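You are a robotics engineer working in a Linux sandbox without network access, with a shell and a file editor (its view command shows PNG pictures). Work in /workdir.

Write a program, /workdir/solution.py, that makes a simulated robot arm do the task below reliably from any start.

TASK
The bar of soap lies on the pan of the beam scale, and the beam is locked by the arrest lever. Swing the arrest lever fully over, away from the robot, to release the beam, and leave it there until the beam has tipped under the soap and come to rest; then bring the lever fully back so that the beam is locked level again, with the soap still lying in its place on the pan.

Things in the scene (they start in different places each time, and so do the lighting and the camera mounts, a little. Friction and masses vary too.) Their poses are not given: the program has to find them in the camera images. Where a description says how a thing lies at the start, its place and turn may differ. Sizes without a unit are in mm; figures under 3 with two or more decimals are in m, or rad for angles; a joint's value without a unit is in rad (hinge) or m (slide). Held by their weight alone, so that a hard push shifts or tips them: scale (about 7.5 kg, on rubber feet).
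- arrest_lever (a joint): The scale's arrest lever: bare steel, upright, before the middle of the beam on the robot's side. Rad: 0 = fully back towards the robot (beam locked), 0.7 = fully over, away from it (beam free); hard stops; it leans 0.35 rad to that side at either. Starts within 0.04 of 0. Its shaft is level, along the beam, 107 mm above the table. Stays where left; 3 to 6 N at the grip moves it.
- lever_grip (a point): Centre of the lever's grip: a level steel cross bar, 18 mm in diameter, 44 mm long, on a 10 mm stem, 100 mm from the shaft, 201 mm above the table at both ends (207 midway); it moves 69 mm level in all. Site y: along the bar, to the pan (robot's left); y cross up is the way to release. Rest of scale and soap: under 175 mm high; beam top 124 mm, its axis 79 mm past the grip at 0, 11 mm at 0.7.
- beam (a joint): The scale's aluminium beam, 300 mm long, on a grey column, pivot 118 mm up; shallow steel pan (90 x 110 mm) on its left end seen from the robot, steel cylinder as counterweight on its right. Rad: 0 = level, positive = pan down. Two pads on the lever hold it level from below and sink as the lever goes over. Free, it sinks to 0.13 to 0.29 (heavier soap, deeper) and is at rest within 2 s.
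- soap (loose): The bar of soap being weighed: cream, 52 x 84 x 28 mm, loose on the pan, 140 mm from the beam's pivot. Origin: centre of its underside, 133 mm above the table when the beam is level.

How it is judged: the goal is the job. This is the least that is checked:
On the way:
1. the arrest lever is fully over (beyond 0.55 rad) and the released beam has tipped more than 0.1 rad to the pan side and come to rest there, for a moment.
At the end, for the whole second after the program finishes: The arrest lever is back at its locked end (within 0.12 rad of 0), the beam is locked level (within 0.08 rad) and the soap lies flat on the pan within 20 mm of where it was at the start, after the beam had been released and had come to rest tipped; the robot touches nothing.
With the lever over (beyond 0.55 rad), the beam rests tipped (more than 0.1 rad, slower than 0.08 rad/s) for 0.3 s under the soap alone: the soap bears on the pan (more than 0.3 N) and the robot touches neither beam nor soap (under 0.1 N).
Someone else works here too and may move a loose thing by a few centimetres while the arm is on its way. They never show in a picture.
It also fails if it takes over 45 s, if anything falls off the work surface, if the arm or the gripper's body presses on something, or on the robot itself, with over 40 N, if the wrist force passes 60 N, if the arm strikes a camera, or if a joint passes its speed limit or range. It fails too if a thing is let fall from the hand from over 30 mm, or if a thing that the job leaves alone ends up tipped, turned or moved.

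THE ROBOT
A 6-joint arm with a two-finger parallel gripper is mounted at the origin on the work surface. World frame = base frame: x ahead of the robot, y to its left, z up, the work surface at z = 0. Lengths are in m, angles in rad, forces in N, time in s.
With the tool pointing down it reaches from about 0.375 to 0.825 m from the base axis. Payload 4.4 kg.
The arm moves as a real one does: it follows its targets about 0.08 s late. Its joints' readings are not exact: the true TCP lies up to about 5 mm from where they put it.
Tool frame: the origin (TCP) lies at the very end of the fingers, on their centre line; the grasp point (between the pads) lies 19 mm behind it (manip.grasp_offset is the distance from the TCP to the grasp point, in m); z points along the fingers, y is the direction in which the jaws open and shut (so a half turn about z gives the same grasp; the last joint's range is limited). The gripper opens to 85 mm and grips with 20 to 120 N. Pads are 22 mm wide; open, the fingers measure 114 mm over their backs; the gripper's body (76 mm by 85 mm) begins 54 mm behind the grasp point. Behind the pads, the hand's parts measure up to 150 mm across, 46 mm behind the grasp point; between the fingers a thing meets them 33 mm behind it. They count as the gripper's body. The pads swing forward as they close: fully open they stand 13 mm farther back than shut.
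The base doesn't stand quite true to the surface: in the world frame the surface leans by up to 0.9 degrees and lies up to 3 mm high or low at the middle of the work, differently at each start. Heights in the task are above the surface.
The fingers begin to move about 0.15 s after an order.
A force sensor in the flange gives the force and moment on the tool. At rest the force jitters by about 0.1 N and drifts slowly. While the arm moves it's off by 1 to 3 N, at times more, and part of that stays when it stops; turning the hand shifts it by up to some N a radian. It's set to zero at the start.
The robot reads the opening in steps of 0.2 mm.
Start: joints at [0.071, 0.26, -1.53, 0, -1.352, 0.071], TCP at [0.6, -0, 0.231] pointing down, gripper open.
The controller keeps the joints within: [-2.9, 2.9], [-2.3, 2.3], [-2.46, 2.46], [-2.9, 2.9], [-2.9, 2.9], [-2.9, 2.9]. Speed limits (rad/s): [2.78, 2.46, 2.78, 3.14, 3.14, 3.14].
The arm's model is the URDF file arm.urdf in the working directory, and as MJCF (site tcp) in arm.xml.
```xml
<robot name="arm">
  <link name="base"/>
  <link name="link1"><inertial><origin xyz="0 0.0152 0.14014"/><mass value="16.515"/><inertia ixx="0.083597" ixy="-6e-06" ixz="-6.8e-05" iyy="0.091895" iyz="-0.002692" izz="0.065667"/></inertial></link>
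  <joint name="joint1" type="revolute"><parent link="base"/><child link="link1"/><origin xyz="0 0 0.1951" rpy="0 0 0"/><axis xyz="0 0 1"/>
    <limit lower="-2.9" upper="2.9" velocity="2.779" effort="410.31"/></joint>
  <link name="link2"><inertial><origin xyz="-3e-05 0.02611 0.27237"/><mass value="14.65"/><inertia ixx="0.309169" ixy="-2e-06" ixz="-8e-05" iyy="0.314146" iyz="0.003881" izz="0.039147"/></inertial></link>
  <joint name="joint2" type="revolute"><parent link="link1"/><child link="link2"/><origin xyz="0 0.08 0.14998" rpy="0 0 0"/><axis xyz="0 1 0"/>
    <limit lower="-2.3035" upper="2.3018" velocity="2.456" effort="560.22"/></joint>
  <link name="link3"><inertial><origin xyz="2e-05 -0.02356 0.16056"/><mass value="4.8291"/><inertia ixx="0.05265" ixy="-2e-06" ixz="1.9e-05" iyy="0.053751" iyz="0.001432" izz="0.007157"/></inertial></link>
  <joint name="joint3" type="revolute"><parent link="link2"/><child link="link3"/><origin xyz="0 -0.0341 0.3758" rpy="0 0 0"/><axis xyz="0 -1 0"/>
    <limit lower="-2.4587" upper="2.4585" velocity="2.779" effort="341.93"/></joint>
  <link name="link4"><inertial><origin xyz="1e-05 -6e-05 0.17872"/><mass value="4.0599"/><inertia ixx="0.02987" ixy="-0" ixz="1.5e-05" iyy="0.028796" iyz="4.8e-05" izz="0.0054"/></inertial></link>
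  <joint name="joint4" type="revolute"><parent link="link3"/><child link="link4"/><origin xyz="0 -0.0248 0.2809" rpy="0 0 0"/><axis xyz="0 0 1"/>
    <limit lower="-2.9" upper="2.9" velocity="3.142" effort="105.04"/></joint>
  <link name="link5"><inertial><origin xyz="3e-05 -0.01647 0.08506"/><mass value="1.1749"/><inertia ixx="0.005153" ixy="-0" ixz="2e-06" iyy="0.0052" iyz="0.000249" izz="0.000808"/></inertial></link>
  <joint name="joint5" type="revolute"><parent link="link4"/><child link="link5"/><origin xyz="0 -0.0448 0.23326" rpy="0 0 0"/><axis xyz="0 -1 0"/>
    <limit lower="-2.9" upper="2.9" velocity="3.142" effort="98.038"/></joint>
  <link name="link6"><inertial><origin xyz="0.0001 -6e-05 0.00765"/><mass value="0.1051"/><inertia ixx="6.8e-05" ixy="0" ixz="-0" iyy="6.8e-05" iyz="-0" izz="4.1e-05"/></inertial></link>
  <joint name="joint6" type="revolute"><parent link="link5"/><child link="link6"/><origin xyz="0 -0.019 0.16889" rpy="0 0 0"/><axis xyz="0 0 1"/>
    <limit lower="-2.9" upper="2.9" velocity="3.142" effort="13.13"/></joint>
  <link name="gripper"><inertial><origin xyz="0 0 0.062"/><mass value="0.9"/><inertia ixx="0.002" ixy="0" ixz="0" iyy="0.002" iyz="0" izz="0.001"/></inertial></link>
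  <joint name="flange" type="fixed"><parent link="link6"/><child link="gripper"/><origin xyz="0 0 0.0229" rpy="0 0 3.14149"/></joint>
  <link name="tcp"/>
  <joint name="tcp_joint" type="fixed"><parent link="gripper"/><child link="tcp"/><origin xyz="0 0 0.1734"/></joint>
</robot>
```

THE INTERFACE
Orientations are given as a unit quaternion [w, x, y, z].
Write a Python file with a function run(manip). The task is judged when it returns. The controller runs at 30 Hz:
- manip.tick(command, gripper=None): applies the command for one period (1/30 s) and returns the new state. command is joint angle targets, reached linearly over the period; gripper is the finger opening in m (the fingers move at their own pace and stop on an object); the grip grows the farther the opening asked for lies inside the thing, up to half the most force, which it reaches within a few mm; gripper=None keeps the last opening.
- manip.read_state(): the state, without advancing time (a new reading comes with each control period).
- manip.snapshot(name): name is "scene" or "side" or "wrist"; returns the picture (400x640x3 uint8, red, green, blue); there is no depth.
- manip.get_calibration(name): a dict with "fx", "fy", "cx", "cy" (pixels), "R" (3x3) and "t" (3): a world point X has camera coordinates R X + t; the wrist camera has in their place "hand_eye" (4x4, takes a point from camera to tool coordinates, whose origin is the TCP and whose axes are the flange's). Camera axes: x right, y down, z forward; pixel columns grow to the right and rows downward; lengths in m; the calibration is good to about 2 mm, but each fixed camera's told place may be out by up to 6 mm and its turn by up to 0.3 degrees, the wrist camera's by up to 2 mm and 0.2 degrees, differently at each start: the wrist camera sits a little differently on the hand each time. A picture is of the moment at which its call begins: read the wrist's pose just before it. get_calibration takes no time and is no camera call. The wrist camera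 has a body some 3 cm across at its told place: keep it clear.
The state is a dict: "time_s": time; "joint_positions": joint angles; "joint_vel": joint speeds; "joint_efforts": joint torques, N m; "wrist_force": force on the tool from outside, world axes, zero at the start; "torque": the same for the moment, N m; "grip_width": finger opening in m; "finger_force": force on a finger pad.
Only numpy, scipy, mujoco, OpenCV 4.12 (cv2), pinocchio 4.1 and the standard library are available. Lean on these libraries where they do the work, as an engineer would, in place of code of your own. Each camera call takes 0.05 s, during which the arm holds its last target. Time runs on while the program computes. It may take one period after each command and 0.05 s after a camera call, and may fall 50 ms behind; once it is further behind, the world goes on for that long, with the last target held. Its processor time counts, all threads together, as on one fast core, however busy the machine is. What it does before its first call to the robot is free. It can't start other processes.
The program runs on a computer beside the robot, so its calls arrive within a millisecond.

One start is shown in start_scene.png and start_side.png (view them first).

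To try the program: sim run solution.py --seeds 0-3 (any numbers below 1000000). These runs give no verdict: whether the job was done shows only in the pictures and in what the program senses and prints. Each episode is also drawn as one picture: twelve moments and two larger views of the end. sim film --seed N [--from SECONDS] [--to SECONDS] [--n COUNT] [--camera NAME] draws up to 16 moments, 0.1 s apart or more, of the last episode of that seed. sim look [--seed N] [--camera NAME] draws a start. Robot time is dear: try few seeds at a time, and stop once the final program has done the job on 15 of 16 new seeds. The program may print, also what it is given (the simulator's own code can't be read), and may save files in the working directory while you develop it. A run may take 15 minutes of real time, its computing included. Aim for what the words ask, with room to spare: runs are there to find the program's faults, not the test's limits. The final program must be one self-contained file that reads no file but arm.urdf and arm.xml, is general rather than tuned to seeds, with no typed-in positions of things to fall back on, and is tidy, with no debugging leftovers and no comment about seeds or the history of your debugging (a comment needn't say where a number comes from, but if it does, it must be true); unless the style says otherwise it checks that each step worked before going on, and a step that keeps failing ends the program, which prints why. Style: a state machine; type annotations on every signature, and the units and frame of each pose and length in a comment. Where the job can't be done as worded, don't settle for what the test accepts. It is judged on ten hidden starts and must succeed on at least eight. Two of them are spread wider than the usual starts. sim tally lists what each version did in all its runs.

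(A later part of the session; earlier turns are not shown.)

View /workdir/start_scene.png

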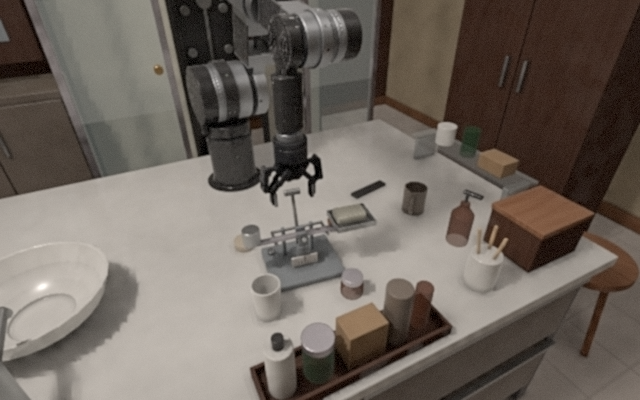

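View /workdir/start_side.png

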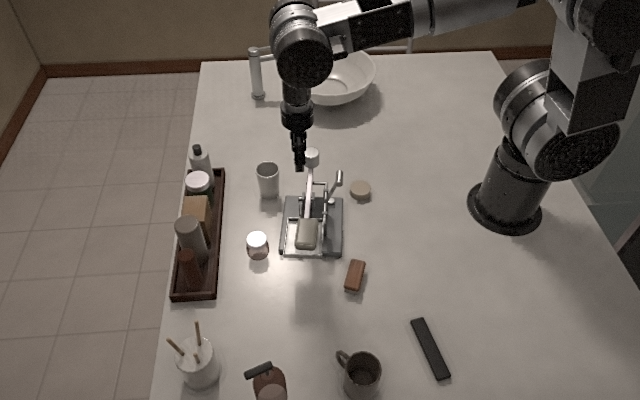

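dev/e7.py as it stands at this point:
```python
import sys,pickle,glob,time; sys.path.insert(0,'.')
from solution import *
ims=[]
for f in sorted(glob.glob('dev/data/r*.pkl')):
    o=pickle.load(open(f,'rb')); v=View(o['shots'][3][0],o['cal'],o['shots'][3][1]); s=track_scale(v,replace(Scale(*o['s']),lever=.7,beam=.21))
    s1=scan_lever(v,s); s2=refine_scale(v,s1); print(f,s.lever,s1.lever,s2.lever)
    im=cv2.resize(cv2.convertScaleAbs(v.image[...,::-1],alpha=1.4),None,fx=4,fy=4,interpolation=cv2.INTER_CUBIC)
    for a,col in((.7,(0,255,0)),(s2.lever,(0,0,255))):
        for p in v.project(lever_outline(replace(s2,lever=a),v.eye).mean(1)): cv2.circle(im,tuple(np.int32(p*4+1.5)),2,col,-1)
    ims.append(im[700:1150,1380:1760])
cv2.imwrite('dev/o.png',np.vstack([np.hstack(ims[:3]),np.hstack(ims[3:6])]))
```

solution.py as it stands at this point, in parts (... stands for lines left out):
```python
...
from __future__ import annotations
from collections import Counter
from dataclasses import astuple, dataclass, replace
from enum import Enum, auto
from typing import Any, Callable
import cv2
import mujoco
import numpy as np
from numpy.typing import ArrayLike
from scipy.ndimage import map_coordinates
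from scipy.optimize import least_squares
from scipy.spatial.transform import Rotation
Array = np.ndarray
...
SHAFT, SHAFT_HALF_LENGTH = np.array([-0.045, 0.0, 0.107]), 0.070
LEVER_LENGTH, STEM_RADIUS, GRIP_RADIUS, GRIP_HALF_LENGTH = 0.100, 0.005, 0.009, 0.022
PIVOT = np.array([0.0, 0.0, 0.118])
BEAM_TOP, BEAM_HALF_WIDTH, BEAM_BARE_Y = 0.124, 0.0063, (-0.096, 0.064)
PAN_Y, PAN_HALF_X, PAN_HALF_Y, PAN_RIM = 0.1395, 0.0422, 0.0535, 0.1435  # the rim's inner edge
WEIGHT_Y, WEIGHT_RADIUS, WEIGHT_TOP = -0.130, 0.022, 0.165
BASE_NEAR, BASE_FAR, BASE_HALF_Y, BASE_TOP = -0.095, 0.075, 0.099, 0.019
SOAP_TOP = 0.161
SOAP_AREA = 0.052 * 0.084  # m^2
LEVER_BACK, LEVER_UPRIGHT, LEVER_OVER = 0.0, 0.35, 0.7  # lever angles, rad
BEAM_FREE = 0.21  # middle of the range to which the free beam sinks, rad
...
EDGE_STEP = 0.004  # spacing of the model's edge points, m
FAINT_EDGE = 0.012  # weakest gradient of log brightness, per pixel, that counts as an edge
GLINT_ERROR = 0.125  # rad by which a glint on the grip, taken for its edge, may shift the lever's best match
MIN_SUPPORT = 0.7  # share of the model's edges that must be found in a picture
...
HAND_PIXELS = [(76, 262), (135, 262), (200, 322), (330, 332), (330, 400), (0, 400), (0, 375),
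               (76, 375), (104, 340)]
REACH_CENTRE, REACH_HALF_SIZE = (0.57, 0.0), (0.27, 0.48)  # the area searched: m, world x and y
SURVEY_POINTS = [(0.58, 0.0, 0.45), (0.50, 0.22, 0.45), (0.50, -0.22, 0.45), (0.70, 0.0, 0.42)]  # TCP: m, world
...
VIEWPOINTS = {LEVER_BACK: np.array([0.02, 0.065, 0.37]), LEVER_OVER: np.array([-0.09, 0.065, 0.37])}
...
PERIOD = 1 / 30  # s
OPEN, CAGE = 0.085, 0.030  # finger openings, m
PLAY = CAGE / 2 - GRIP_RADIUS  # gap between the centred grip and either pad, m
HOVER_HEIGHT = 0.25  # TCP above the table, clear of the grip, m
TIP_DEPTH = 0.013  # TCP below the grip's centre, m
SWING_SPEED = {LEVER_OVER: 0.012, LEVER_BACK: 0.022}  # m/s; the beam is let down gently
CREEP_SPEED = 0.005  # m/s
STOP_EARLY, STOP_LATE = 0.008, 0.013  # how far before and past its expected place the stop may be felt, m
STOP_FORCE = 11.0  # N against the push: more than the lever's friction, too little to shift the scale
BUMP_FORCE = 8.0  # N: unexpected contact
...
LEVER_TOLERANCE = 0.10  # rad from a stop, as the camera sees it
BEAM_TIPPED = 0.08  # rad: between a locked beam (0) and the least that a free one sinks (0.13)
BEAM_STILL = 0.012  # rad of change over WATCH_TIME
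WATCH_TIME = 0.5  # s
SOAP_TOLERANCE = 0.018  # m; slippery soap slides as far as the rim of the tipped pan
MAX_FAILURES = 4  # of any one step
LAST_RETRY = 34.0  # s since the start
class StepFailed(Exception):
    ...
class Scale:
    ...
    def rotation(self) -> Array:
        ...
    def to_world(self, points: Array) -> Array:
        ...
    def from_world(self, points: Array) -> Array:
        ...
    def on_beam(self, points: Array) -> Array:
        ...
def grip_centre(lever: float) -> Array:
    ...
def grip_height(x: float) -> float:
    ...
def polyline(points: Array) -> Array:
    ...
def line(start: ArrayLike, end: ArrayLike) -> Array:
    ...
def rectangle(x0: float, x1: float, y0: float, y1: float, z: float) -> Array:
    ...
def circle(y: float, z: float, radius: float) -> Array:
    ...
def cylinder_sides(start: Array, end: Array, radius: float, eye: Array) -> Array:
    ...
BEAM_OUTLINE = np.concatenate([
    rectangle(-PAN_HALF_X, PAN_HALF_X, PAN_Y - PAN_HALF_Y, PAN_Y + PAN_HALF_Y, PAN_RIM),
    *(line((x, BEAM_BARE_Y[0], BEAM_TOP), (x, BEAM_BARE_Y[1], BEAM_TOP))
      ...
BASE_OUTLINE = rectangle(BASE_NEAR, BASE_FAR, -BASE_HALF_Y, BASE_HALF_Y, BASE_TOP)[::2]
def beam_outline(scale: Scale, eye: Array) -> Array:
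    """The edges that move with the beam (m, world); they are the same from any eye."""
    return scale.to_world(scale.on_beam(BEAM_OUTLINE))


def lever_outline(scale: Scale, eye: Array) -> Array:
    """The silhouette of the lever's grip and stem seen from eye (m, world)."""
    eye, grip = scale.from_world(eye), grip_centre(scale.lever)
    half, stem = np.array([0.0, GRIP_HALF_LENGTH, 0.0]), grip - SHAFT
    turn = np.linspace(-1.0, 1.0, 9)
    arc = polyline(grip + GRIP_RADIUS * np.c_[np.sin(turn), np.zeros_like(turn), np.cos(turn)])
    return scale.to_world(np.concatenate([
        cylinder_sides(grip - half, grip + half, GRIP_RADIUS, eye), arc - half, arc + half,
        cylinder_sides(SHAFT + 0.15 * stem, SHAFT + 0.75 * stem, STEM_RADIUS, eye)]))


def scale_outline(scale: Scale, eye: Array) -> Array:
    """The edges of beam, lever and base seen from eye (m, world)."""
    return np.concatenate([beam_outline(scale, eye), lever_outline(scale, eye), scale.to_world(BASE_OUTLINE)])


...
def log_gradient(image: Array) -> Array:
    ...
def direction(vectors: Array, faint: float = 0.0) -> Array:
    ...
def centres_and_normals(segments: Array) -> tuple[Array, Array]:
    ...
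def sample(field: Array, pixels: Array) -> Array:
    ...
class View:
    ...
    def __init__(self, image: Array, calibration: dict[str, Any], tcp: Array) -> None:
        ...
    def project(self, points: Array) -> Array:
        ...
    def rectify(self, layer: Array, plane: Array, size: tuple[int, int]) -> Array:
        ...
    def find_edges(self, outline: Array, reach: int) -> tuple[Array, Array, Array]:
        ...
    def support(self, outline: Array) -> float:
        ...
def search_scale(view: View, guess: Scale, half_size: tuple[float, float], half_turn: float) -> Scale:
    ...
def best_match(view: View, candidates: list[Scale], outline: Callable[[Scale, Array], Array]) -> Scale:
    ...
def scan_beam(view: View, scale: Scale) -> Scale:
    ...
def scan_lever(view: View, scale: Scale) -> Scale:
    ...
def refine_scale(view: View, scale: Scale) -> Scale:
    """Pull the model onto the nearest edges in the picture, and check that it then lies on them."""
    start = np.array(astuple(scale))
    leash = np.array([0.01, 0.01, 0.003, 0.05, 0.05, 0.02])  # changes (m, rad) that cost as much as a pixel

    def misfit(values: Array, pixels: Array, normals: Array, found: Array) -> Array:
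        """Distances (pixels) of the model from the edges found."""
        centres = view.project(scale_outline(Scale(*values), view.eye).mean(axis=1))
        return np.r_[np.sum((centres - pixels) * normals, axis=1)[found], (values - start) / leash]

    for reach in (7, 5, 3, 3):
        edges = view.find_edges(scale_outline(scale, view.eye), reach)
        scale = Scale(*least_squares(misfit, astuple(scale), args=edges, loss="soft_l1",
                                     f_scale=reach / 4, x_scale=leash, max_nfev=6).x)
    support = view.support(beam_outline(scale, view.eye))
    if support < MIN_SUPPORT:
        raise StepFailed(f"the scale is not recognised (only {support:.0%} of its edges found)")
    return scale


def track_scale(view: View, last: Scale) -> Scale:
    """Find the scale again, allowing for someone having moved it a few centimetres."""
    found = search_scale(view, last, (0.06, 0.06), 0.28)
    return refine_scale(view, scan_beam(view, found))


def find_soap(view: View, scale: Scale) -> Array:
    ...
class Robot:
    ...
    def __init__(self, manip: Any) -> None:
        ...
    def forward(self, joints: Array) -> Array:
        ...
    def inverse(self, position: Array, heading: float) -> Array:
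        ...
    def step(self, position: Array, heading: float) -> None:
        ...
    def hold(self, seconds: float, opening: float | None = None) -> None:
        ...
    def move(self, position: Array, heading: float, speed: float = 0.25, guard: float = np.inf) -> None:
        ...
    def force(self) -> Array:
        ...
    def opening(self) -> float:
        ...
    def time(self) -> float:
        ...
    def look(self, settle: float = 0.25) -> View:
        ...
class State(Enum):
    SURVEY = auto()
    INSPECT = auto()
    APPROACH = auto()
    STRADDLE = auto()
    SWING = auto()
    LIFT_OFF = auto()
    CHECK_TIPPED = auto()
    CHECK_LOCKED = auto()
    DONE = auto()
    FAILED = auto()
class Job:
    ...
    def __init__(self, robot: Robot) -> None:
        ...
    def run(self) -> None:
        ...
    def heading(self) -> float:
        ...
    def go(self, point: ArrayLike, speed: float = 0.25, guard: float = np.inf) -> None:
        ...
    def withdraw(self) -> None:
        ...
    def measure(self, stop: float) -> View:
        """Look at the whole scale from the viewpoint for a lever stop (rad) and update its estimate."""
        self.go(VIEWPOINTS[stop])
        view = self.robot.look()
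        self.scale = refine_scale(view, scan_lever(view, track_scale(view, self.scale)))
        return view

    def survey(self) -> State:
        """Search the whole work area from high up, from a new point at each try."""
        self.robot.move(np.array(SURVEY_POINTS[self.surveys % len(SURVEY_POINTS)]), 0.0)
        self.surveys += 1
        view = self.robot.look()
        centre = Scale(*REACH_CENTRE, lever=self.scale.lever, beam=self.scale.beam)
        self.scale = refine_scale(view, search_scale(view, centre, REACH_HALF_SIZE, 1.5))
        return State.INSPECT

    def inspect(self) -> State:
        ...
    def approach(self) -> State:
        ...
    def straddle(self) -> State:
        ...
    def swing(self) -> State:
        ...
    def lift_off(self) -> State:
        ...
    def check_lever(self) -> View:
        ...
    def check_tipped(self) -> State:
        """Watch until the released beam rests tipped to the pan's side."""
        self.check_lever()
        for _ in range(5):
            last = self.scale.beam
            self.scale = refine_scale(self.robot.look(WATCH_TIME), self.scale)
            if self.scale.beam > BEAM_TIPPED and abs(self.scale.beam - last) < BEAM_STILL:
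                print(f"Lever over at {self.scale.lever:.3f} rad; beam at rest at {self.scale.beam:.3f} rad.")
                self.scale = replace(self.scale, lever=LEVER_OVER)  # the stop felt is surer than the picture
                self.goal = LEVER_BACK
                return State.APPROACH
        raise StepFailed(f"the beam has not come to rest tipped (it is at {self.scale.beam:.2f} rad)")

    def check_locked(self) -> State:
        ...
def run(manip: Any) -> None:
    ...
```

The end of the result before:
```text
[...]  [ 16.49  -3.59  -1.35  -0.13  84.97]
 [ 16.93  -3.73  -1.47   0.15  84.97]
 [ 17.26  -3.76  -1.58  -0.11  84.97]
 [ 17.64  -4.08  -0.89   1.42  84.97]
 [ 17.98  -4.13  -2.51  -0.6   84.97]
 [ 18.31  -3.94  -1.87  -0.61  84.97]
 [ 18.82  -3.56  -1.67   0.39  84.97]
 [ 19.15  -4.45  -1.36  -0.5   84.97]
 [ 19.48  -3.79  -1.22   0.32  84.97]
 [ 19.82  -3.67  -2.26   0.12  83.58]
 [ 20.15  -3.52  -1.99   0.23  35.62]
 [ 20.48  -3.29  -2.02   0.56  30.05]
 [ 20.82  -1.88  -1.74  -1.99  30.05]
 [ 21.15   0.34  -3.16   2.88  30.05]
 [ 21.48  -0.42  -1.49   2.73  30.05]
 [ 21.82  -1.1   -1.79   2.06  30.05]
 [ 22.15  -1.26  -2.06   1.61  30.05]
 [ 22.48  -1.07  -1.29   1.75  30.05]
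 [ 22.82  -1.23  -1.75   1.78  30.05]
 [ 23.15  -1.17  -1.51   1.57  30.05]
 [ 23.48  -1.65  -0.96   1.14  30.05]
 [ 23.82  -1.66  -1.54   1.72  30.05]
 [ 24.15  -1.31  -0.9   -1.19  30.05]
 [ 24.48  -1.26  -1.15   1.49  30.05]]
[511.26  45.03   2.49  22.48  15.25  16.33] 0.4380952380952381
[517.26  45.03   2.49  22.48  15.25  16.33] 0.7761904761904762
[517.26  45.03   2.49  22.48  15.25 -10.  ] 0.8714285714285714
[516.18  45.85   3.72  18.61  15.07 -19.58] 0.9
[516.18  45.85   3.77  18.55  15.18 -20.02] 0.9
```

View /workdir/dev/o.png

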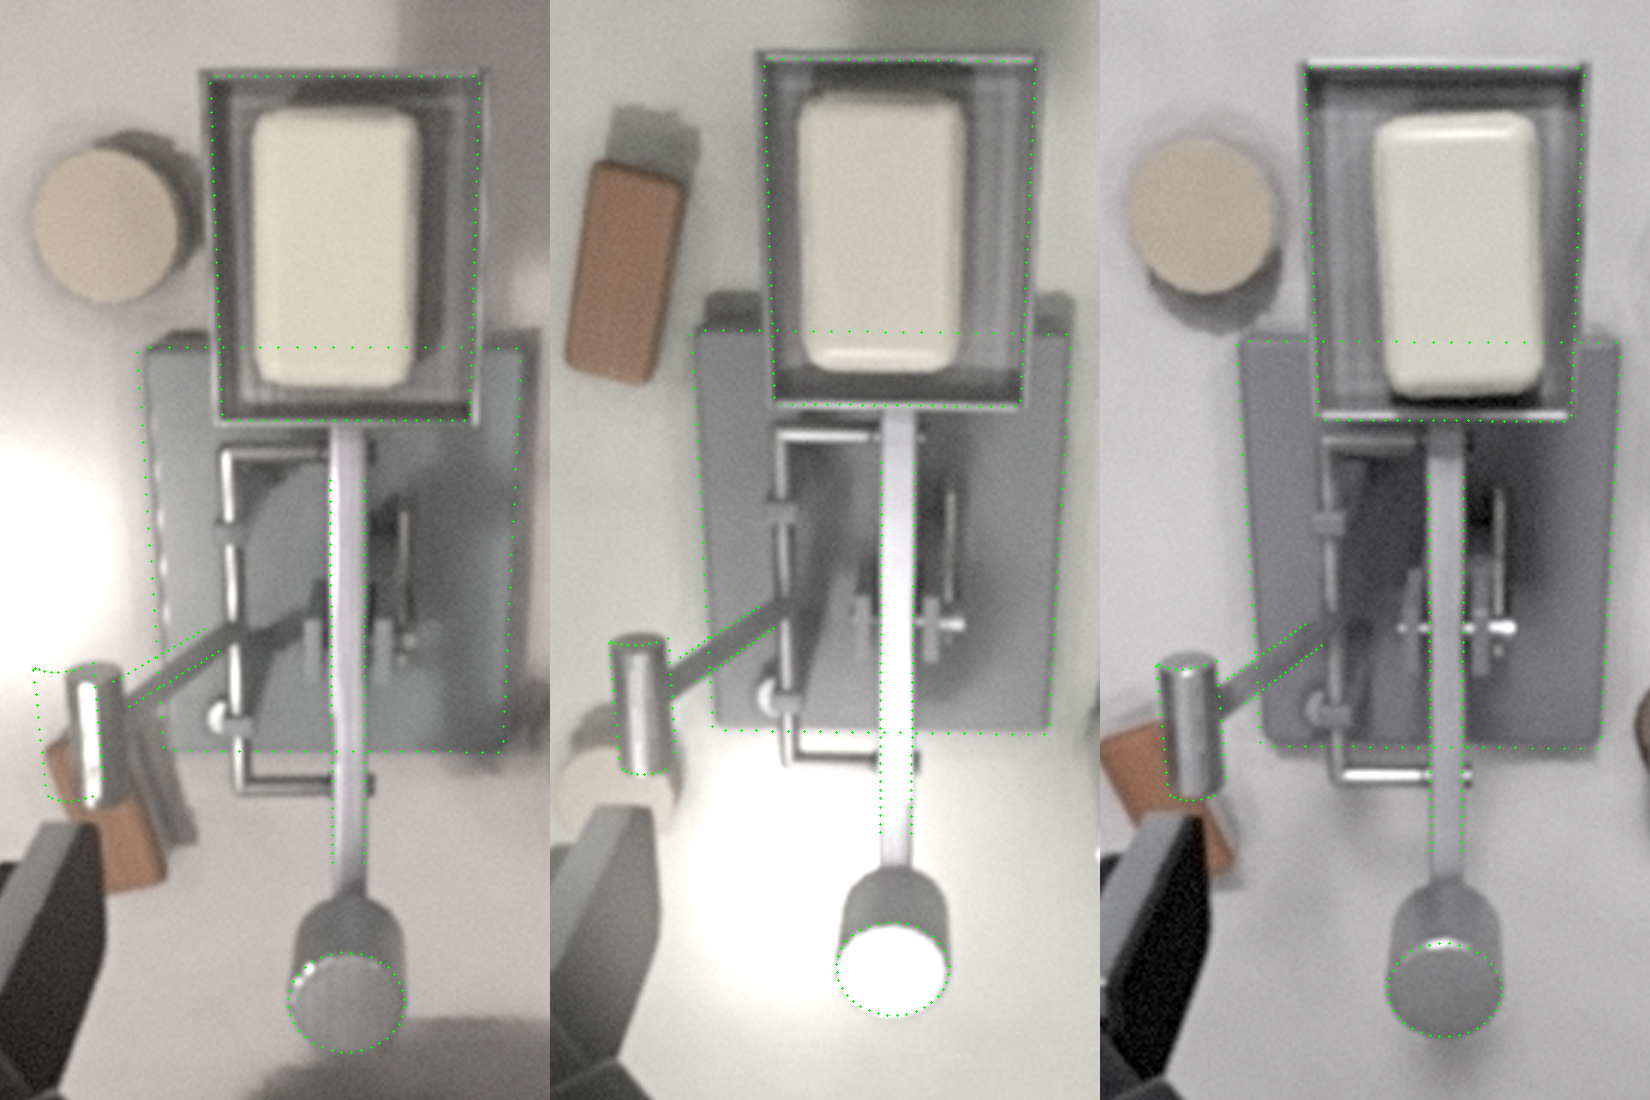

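```bash
cd /workdir; cp solution.py dev/prev.py; python3 - <<'E'
s=open('solution.py').read()
def rep(a,b):
    global s
    assert s.count(a)==1,a
    s=s.replace(a,b)
rep('''    """Pull the model onto the nearest edges in the picture, and check that it then lies on them."""''','''    """Pull the model onto the nearest edges in the picture."""''')
rep('''    support = view.support(beam_outline(scale, view.eye))
    if support < MIN_SUPPORT:
        raise StepFailed(f"the scale is not recognised (only {support:.0%} of its edges found)")
    return scale
''','''    return scale


def fit_scale(view: View, *guesses: Scale) -> Scale:
    """Refine each guess and return the fit that lies best on the picture's edges, if it does so well."""
    fits = [refine_scale(view, guess) for guess in guesses]
    supports = [view.support(beam_outline(fit, view.eye)) for fit in fits]
    if max(supports) < MIN_SUPPORT:
        raise StepFailed(f"the scale is not recognised (only {max(supports):.0%} of its edges found)")
    return fits[int(np.argmax(supports))]
''')
rep("    return refine_scale(view, scan_beam(view, found))\n","    return fit_scale(view, found, scan_beam(view, found))\n")
rep("self.scale = refine_scale(view, scan_lever(","self.scale = fit_scale(view, scan_lever(")
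rep('''        self.scale = refine_scale(view, search_scale(view, centre, REACH_HALF_SIZE, 1.5))
''','''        found = fit_scale(view, search_scale(view, centre, REACH_HALF_SIZE, 1.5))
        self.scale = replace(centre, x=found.x, y=found.y, yaw=found.yaw)  # the rest is too rough from here
''')
rep("self.scale = refine_scale(self.robot.look","self.scale = fit_scale(self.robot.look")
open('solution.py','w').write(s)
E
cat > dev/e10.py <<'E'
import sys,pickle,glob,time; sys.path.insert(0,'.')
import solution as N, prev as O, numpy as np
from dataclasses import replace
from multiprocessing import Pool
np.set_printoptions(precision=2,suppress=True,linewidth=250)
D=[]
for f in sorted(glob.glob('dev/data/r*.pkl')+glob.glob('dev/old/r*.pkl')):
    o=pickle.load(open(f,'rb'))
    for j,l in((1,0),(3,.7),(-1,0)): D.append((o['shots'][j][0],o['cal'],o['shots'][j][1],o['s'],l))
def job(d):
    N.cv2.setNumThreads(1); im,cal,T,s,l=d; out=[]
    for M in(O,N):
        rng=np.random.default_rng(0); v=M.View(im,cal,T); R=[]
        for k in range(8):
            g=M.Scale(*(np.array(s[:4])+rng.uniform(-1,1,4)*[.01,.01,.005,.05]),l,.3*l)
            r=M.refine_scale(v,M.scan_lever(v,M.track_scale(v,g))); R.append((r.beam,r.lever))
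        R=np.array(R); out+=[R[:,0].min(),R[:,0].max()]
    return l,np.array(out),R[:,1].min().round(2),R[:,1].max().round(2)
with Pool(4) as p:
    for r in sorted(p.map(job,D),key=lambda r:r[0]): print(*r)
E
python3 dev/e10.py
```

```text
0 [0.03 0.05 0.03 0.05] 0.07 0.08
0 [0.01 0.17 0.01 0.02] 0.02 0.03
0 [-0.04 -0.   -0.04 -0.01] -0.0 -0.0
0 [-0.04  0.01 -0.04  0.  ] -0.01 -0.01
0 [-0.02  0.02 -0.02 -0.02] 0.02 0.02
0 [-0.03  0.05 -0.03  0.04] -0.02 -0.0
0 [0.03 0.03 0.03 0.03] 0.01 0.01
0 [0.01 0.02 0.01 0.02] -0.0 -0.0
0 [0.01 0.07 0.01 0.07] -0.01 0.0
0 [-0.01  0.05 -0.01  0.05] -0.03 -0.0
0 [0.01 0.02 0.01 0.02] 0.01 0.01
0 [0.   0.01 0.   0.  ] -0.0 -0.0
0 [0.03 0.03 0.03 0.03] -0.01 0.03
0 [0.03 0.06 0.03 0.03] -0.01 0.03
0 [0.04 0.04 0.04 0.04] 0.02 0.02
0 [0.02 0.02 0.02 0.02] -0.02 -0.02
0 [-0.02  0.03 -0.02  0.03] 0.01 0.01
0 [-0.02 -0.   -0.02 -0.  ] -0.01 -0.01
0.7 [0.19 0.3  0.19 0.21] 0.69 0.76
0.7 [0.18 0.18 0.18 0.18] 0.71 0.71
0.7 [0.13 0.35 0.13 0.14] 0.67 0.71
0.7 [0.25 0.26 0.25 0.26] 0.68 0.72
0.7 [0.18 0.23 0.18 0.23] 0.69 0.76
0.7 [0.22 0.22 0.22 0.22] 0.68 0.71
0.7 [0.19 0.33 0.19 0.24] 0.7 0.7
0.7 [0.19 0.19 0.19 0.19] 0.69 0.69
0.7 [0.24 0.25 0.24 0.25] 0.65 0.71
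```

```bash
cd /workdir; sim run solution.py --seeds 400-415 | grep -vE "drawn|printed" | sed 's/(forces smoothed.*limit)//'
```

```text
seed 400: ran (29.32 s, 1.37 s of it while the program computed)
  peaks : {'wrist_N': 16.14, 'joint_speed': 0.54}
    Scale at (0.586, -0.051, 0.001) m, yaw -0.33 rad; lever 0.003 rad, beam 0.030 rad.
    Hard stop felt +0.8 mm past the expected place.
    Lever over at 0.655 rad; beam at rest at 0.213 rad.
    Hard stop felt +3.7 mm past the expected place.
    Lever back at 0.002 rad; beam at 0.009 rad; soap 11.1 mm from where it lay.
    DONE after 28.0 s.
seed 401: ran (30.48 s, 1.28 s of it while the program computed)
  peaks : {'wrist_N': 18.14, 'joint_speed': 0.54}
    Scale at (0.491, -0.013, -0.001) m, yaw 0.53 rad; lever 0.003 rad, beam -0.028 rad.
    Hard stop felt +1.3 mm past the expected place.
    Lever over at 0.660 rad; beam at rest at 0.260 rad.
    Hard stop felt +3.0 mm past the expected place.
    Lever back at 0.006 rad; beam at -0.020 rad; soap 5.3 mm from where it lay.
    DONE after 29.2 s.
seed 402: ran (28.93 s, 1.28 s of it while the program computed)
  peaks : {'wrist_N': 15.73, 'joint_speed': 0.37}
    Scale at (0.471, 0.228, -0.001) m, yaw -0.16 rad; lever -0.005 rad, beam 0.005 rad.
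    Hard stop felt -0.7 mm past the expected place.
    Lever over at 0.709 rad; beam at rest at 0.233 rad.
    Hard stop felt +2.0 mm past the expected place.
    Lever back at -0.010 rad; beam at 0.002 rad; soap 13.4 mm from where it lay.
    DONE after 27.6 s.
seed 403: ran (29.27 s, 1.32 s of it while the program computed)
  peaks : {'wrist_N': 16.77, 'joint_speed': 0.54}
    Scale at (0.521, 0.080, -0.002) m, yaw 0.26 rad; lever 0.029 rad, beam 0.040 rad.
    Hard stop felt +0.6 mm past the expected place.
    Lever over at 0.683 rad; beam at rest at 0.230 rad.
    Hard stop felt +2.8 mm past the expected place.
    Lever back at 0.008 rad; beam at 0.004 rad; soap 8.6 mm from where it lay.
    DONE after 28.0 s.
seed 404: ran (29.02 s, 1.21 s of it while the program computed)
  peaks : {'wrist_N': 15.45, 'joint_speed': 0.53}
    Scale at (0.507, 0.042, -0.003) m, yaw 0.08 rad; lever 0.010 rad, beam 0.037 rad.
    Hard stop felt -4.3 mm past the expected place.
    Lever over at 0.689 rad; beam at rest at 0.215 rad.
    Hard stop felt +6.8 mm past the expected place.
    Lever back at -0.015 rad; beam at 0.015 rad; soap 0.4 mm from where it lay.
    DONE after 27.7 s.
seed 405: ran (29.02 s, 1.33 s of it while the program computed)
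  peaks : {'wrist_N': 18.77, 'joint_speed': 0.53}
    Scale at (0.542, 0.032, -0.003) m, yaw -0.31 rad; lever 0.009 rad, beam 0.042 rad.
    Hard stop felt -1.7 mm past the expected place.
    Lever over at 0.645 rad; beam at rest at 0.166 rad.
    Hard stop felt +5.0 mm past the expected place.
    Lever back at -0.024 rad; beam at 0.036 rad; soap 0.2 mm from where it lay.
    DONE after 27.7 s.
seed 406: ran (29.47 s, 1.45 s of it while the program computed)
  peaks : {'wrist_N': 16.54, 'joint_speed': 0.54}
    Scale at (0.532, -0.184, -0.001) m, yaw -0.16 rad; lever 0.031 rad, beam 0.023 rad.
    Hard stop felt +0.4 mm past the expected place.
    Lever over at 0.719 rad; beam at rest at 0.207 rad.
    Hard stop felt +3.3 mm past the expected place.
    Lever back at 0.000 rad; beam at -0.011 rad; soap 7.1 mm from where it lay.
    DONE after 28.2 s.
seed 407: ran (29.54 s, 1.26 s of it while the program computed)
  peaks : {'wrist_N': 17.74, 'joint_speed': 0.54}
    Scale at (0.569, -0.071, 0.001) m, yaw 0.14 rad; lever 0.014 rad, beam 0.035 rad.
    Hard stop felt -0.3 mm past the expected place.
    Lever over at 0.657 rad; beam at rest at 0.244 rad.
    Hard stop felt +4.0 mm past the expected place.
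    Lever back at -0.008 rad; beam at 0.023 rad; soap 0.2 mm from where it lay.
    DONE after 28.2 s.
seed 408: ran (29.03 s, 1.22 s of it while the program computed)
  peaks : {'wrist_N': 14.27, 'joint_speed': 0.54}
    Scale at (0.494, 0.023, -0.004) m, yaw -0.26 rad; lever 0.002 rad, beam -0.007 rad.
    Hard stop felt +2.1 mm past the expected place.
    Lever over at 0.708 rad; beam at rest at 0.149 rad.
    Hard stop felt +1.7 mm past the expected place.
    Lever back at -0.000 rad; beam at -0.006 rad; soap 0.9 mm from where it lay.
    DONE after 27.7 s.
seed 409: ran (29.29 s, 1.27 s of it while the program computed)
  peaks : {'wrist_N': 16.82, 'joint_speed': 0.54}
    Scale at (0.511, -0.105, -0.002) m, yaw -0.19 rad; lever 0.004 rad, beam 0.044 rad.
    Hard stop felt -1.0 mm past the expected place.
    Lever over at 0.706 rad; beam at rest at 0.166 rad.
    Hard stop felt +4.3 mm past the expected place.
    Lever back at -0.023 rad; beam at 0.029 rad; soap 0.4 mm from where it lay.
    DONE after 28.0 s.
seed 410: ran (29.01 s, 1.09 s of it while the program computed)
  peaks : {'wrist_N': 17.41, 'joint_speed': 0.53}
    Scale at (0.556, 0.185, 0.002) m, yaw 0.02 rad; lever -0.000 rad, beam -0.023 rad.
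    Hard stop felt +0.5 mm past the expected place.
    Lever over at 0.711 rad; beam at rest at 0.176 rad.
    Hard stop felt +3.3 mm past the expected place.
    Lever back at -0.008 rad; beam at -0.032 rad; soap 8.2 mm from where it lay.
    DONE after 27.7 s.
seed 411: ran (29.01 s, 1.36 s of it while the program computed)
  peaks : {'wrist_N': 15.56, 'joint_speed': 0.49}
    Scale at (0.509, 0.181, -0.002) m, yaw -0.02 rad; lever 0.002 rad, beam 0.008 rad.
    Hard stop felt -0.6 mm past the expected place.
    Lever over at 0.687 rad; beam at rest at 0.235 rad.
    Hard stop felt +3.3 mm past the expected place.
    Lever back at -0.014 rad; beam at -0.006 rad; soap 9.0 mm from where it lay.
    DONE after 27.7 s.
seed 412: ran (29.02 s, 1.34 s of it while the program computed)
  peaks : {'wrist_N': 13.45, 'joint_speed': 0.54}
    Scale at (0.593, -0.107, -0.003) m, yaw -0.58 rad; lever 0.020 rad, beam 0.009 rad.
    Hard stop felt +2.8 mm past the expected place.
    Lever over at 0.671 rad; beam at rest at 0.256 rad.
    Hard stop felt +1.3 mm past the expected place.
    Lever back at -0.004 rad; beam at 0.018 rad; soap 6.4 mm from where it lay.
    DONE after 27.7 s.
seed 413: ran (28.64 s, 1.32 s of it while the program computed)
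  peaks : {'wrist_N': 16.35, 'joint_speed': 0.54}
    Scale at (0.549, 0.042, 0.000) m, yaw -0.21 rad; lever 0.029 rad, beam 0.051 rad.
    Hard stop felt +0.3 mm past the expected place.
    Lever over at 0.668 rad; beam at rest at 0.220 rad.
    Hard stop felt +2.0 mm past the expected place.
    Lever back at 0.004 rad; beam at 0.009 rad; soap 4.2 mm from where it lay.
    DONE after 27.3 s.
seed 414: ran (29.3 s, 1.62 s of it while the program computed)
  peaks : {'wrist_N': 16.88, 'joint_speed': 0.53}
    Scale at (0.545, -0.089, 0.001) m, yaw -0.48 rad; lever 0.003 rad, beam 0.002 rad.
    Hard stop felt -0.1 mm past the expected place.
    Lever over at 0.653 rad; beam at rest at 0.157 rad.
    Hard stop felt +2.8 mm past the expected place.
    Lever back at -0.012 rad; beam at -0.012 rad; soap 0.7 mm from where it lay.
    DONE after 28.0 s.
seed 415: ran (29.7 s, 1.35 s of it while the program computed)
  peaks : {'wrist_N': 16.68, 'joint_speed': 0.54}
    Scale at (0.588, 0.201, -0.002) m, yaw 0.47 rad; lever 0.001 rad, beam 0.038 rad.
    Hard stop felt +1.0 mm past the expected place.
    Lever over at 0.683 rad; beam at rest at 0.212 rad.
    Hard stop felt +3.5 mm past the expected place.
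    Lever back at -0.018 rad; beam at 0.020 rad; soap 0.6 mm from where it lay.
    DONE after 28.4 s.
16 run
```

```bash
cd /workdir; sim tally; ls -t pics | grep -E "_402|_404"; cp pics/film_*_402.png dev/a.png; cp pics/film_*_404.png dev/b.png; python3 -m pyflakes solution.py 2>&1 | head -3; grep -nE "seed|debug|pickle|open\(" solution.py; awk 'length>120' solution.py; wc -l solution.py
```

View /workdir/dev/a.png

View /workdir/dev/b.png

```text
version 1, dev/probe.py: 4 runs, on seeds 0-3; peak wrist force 1 N, highest fall 0 mm, largest shift of a thing to be left alone 0 mm
version 2, dev/trial_full.py: 3 runs, on seeds 4-6; peak wrist force 16 N, highest fall 0 mm, largest shift of a thing to be left alone 10 mm
version 3, dev/logged.py: 4 runs, on seeds 4,7-9; peak wrist force 18 N, highest fall 0 mm, largest shift of a thing to be left alone 11 mm
version 4, dev/fault.py: 2 runs, on seeds 7,10; peak wrist force 19 N, highest fall 0 mm, largest shift of a thing to be left alone 12 mm
version 5, solution.py: 8 runs, on seeds 100-107; peak wrist force 18 N, highest fall 0 mm, largest shift of a thing to be left alone 13 mm
version 6, dev/logged.py: 3 runs, on seeds 100-101,105; peak wrist force 17 N, highest fall 0 mm, largest shift of a thing to be left alone 12 mm
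version 7, dev/slow.py: 2 runs, on seeds 101,105; peak wrist force 17 N, highest fall 0 mm, largest shift of a thing to be left alone 12 mm
version 8, solution.py: 8 runs, on seeds 200-207; peak wrist force 19 N, highest fall 0 mm, largest shift of a thing to be left alone 13 mm
version 9, dev/logged.py: 3 runs, on seeds 201-202,206; peak wrist force 21 N, highest fall 0 mm, largest shift of a thing to be left alone 3 mm
version 10, solution.py: 9 runs, on seeds 201,300-307; peak wrist force 25 N, highest fall 0 mm, largest shift of a thing to be left alone 13 mm
version 11, dev/logged.py: 3 runs, on seeds 302,305-306; peak wrist force 23 N, highest fall 0 mm, largest shift of a thing to be left alone 4 mm
version 12, solution.py as it stands: 16 runs, on seeds 400-415; peak wrist force 19 N, highest fall 0 mm, largest shift of a thing to be left alone 14 mm
film_65_404.png
film_65_402.png
650 solution.py
```

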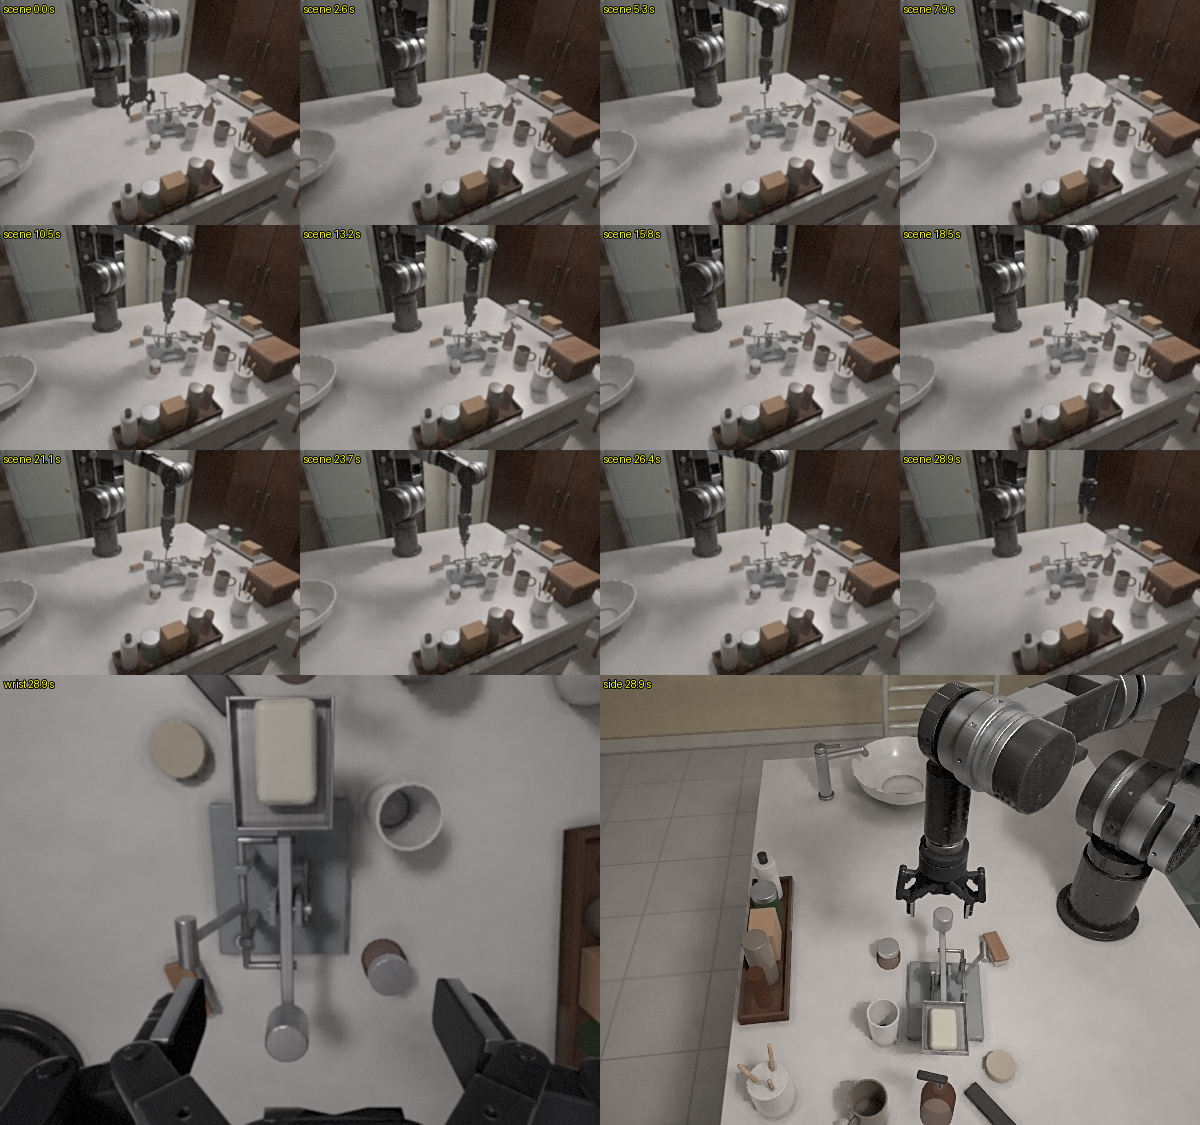

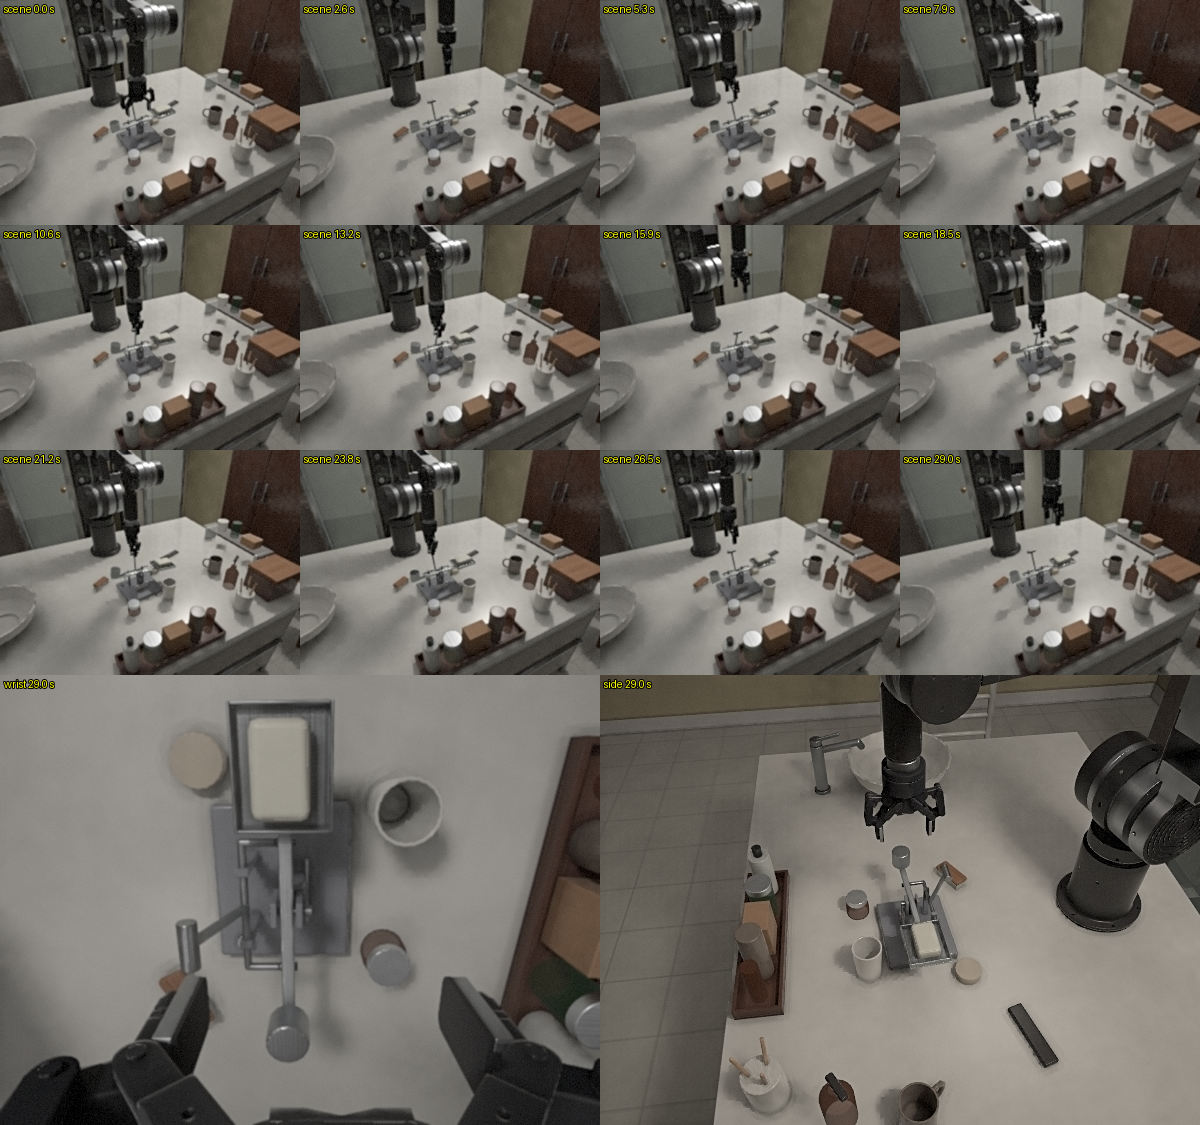

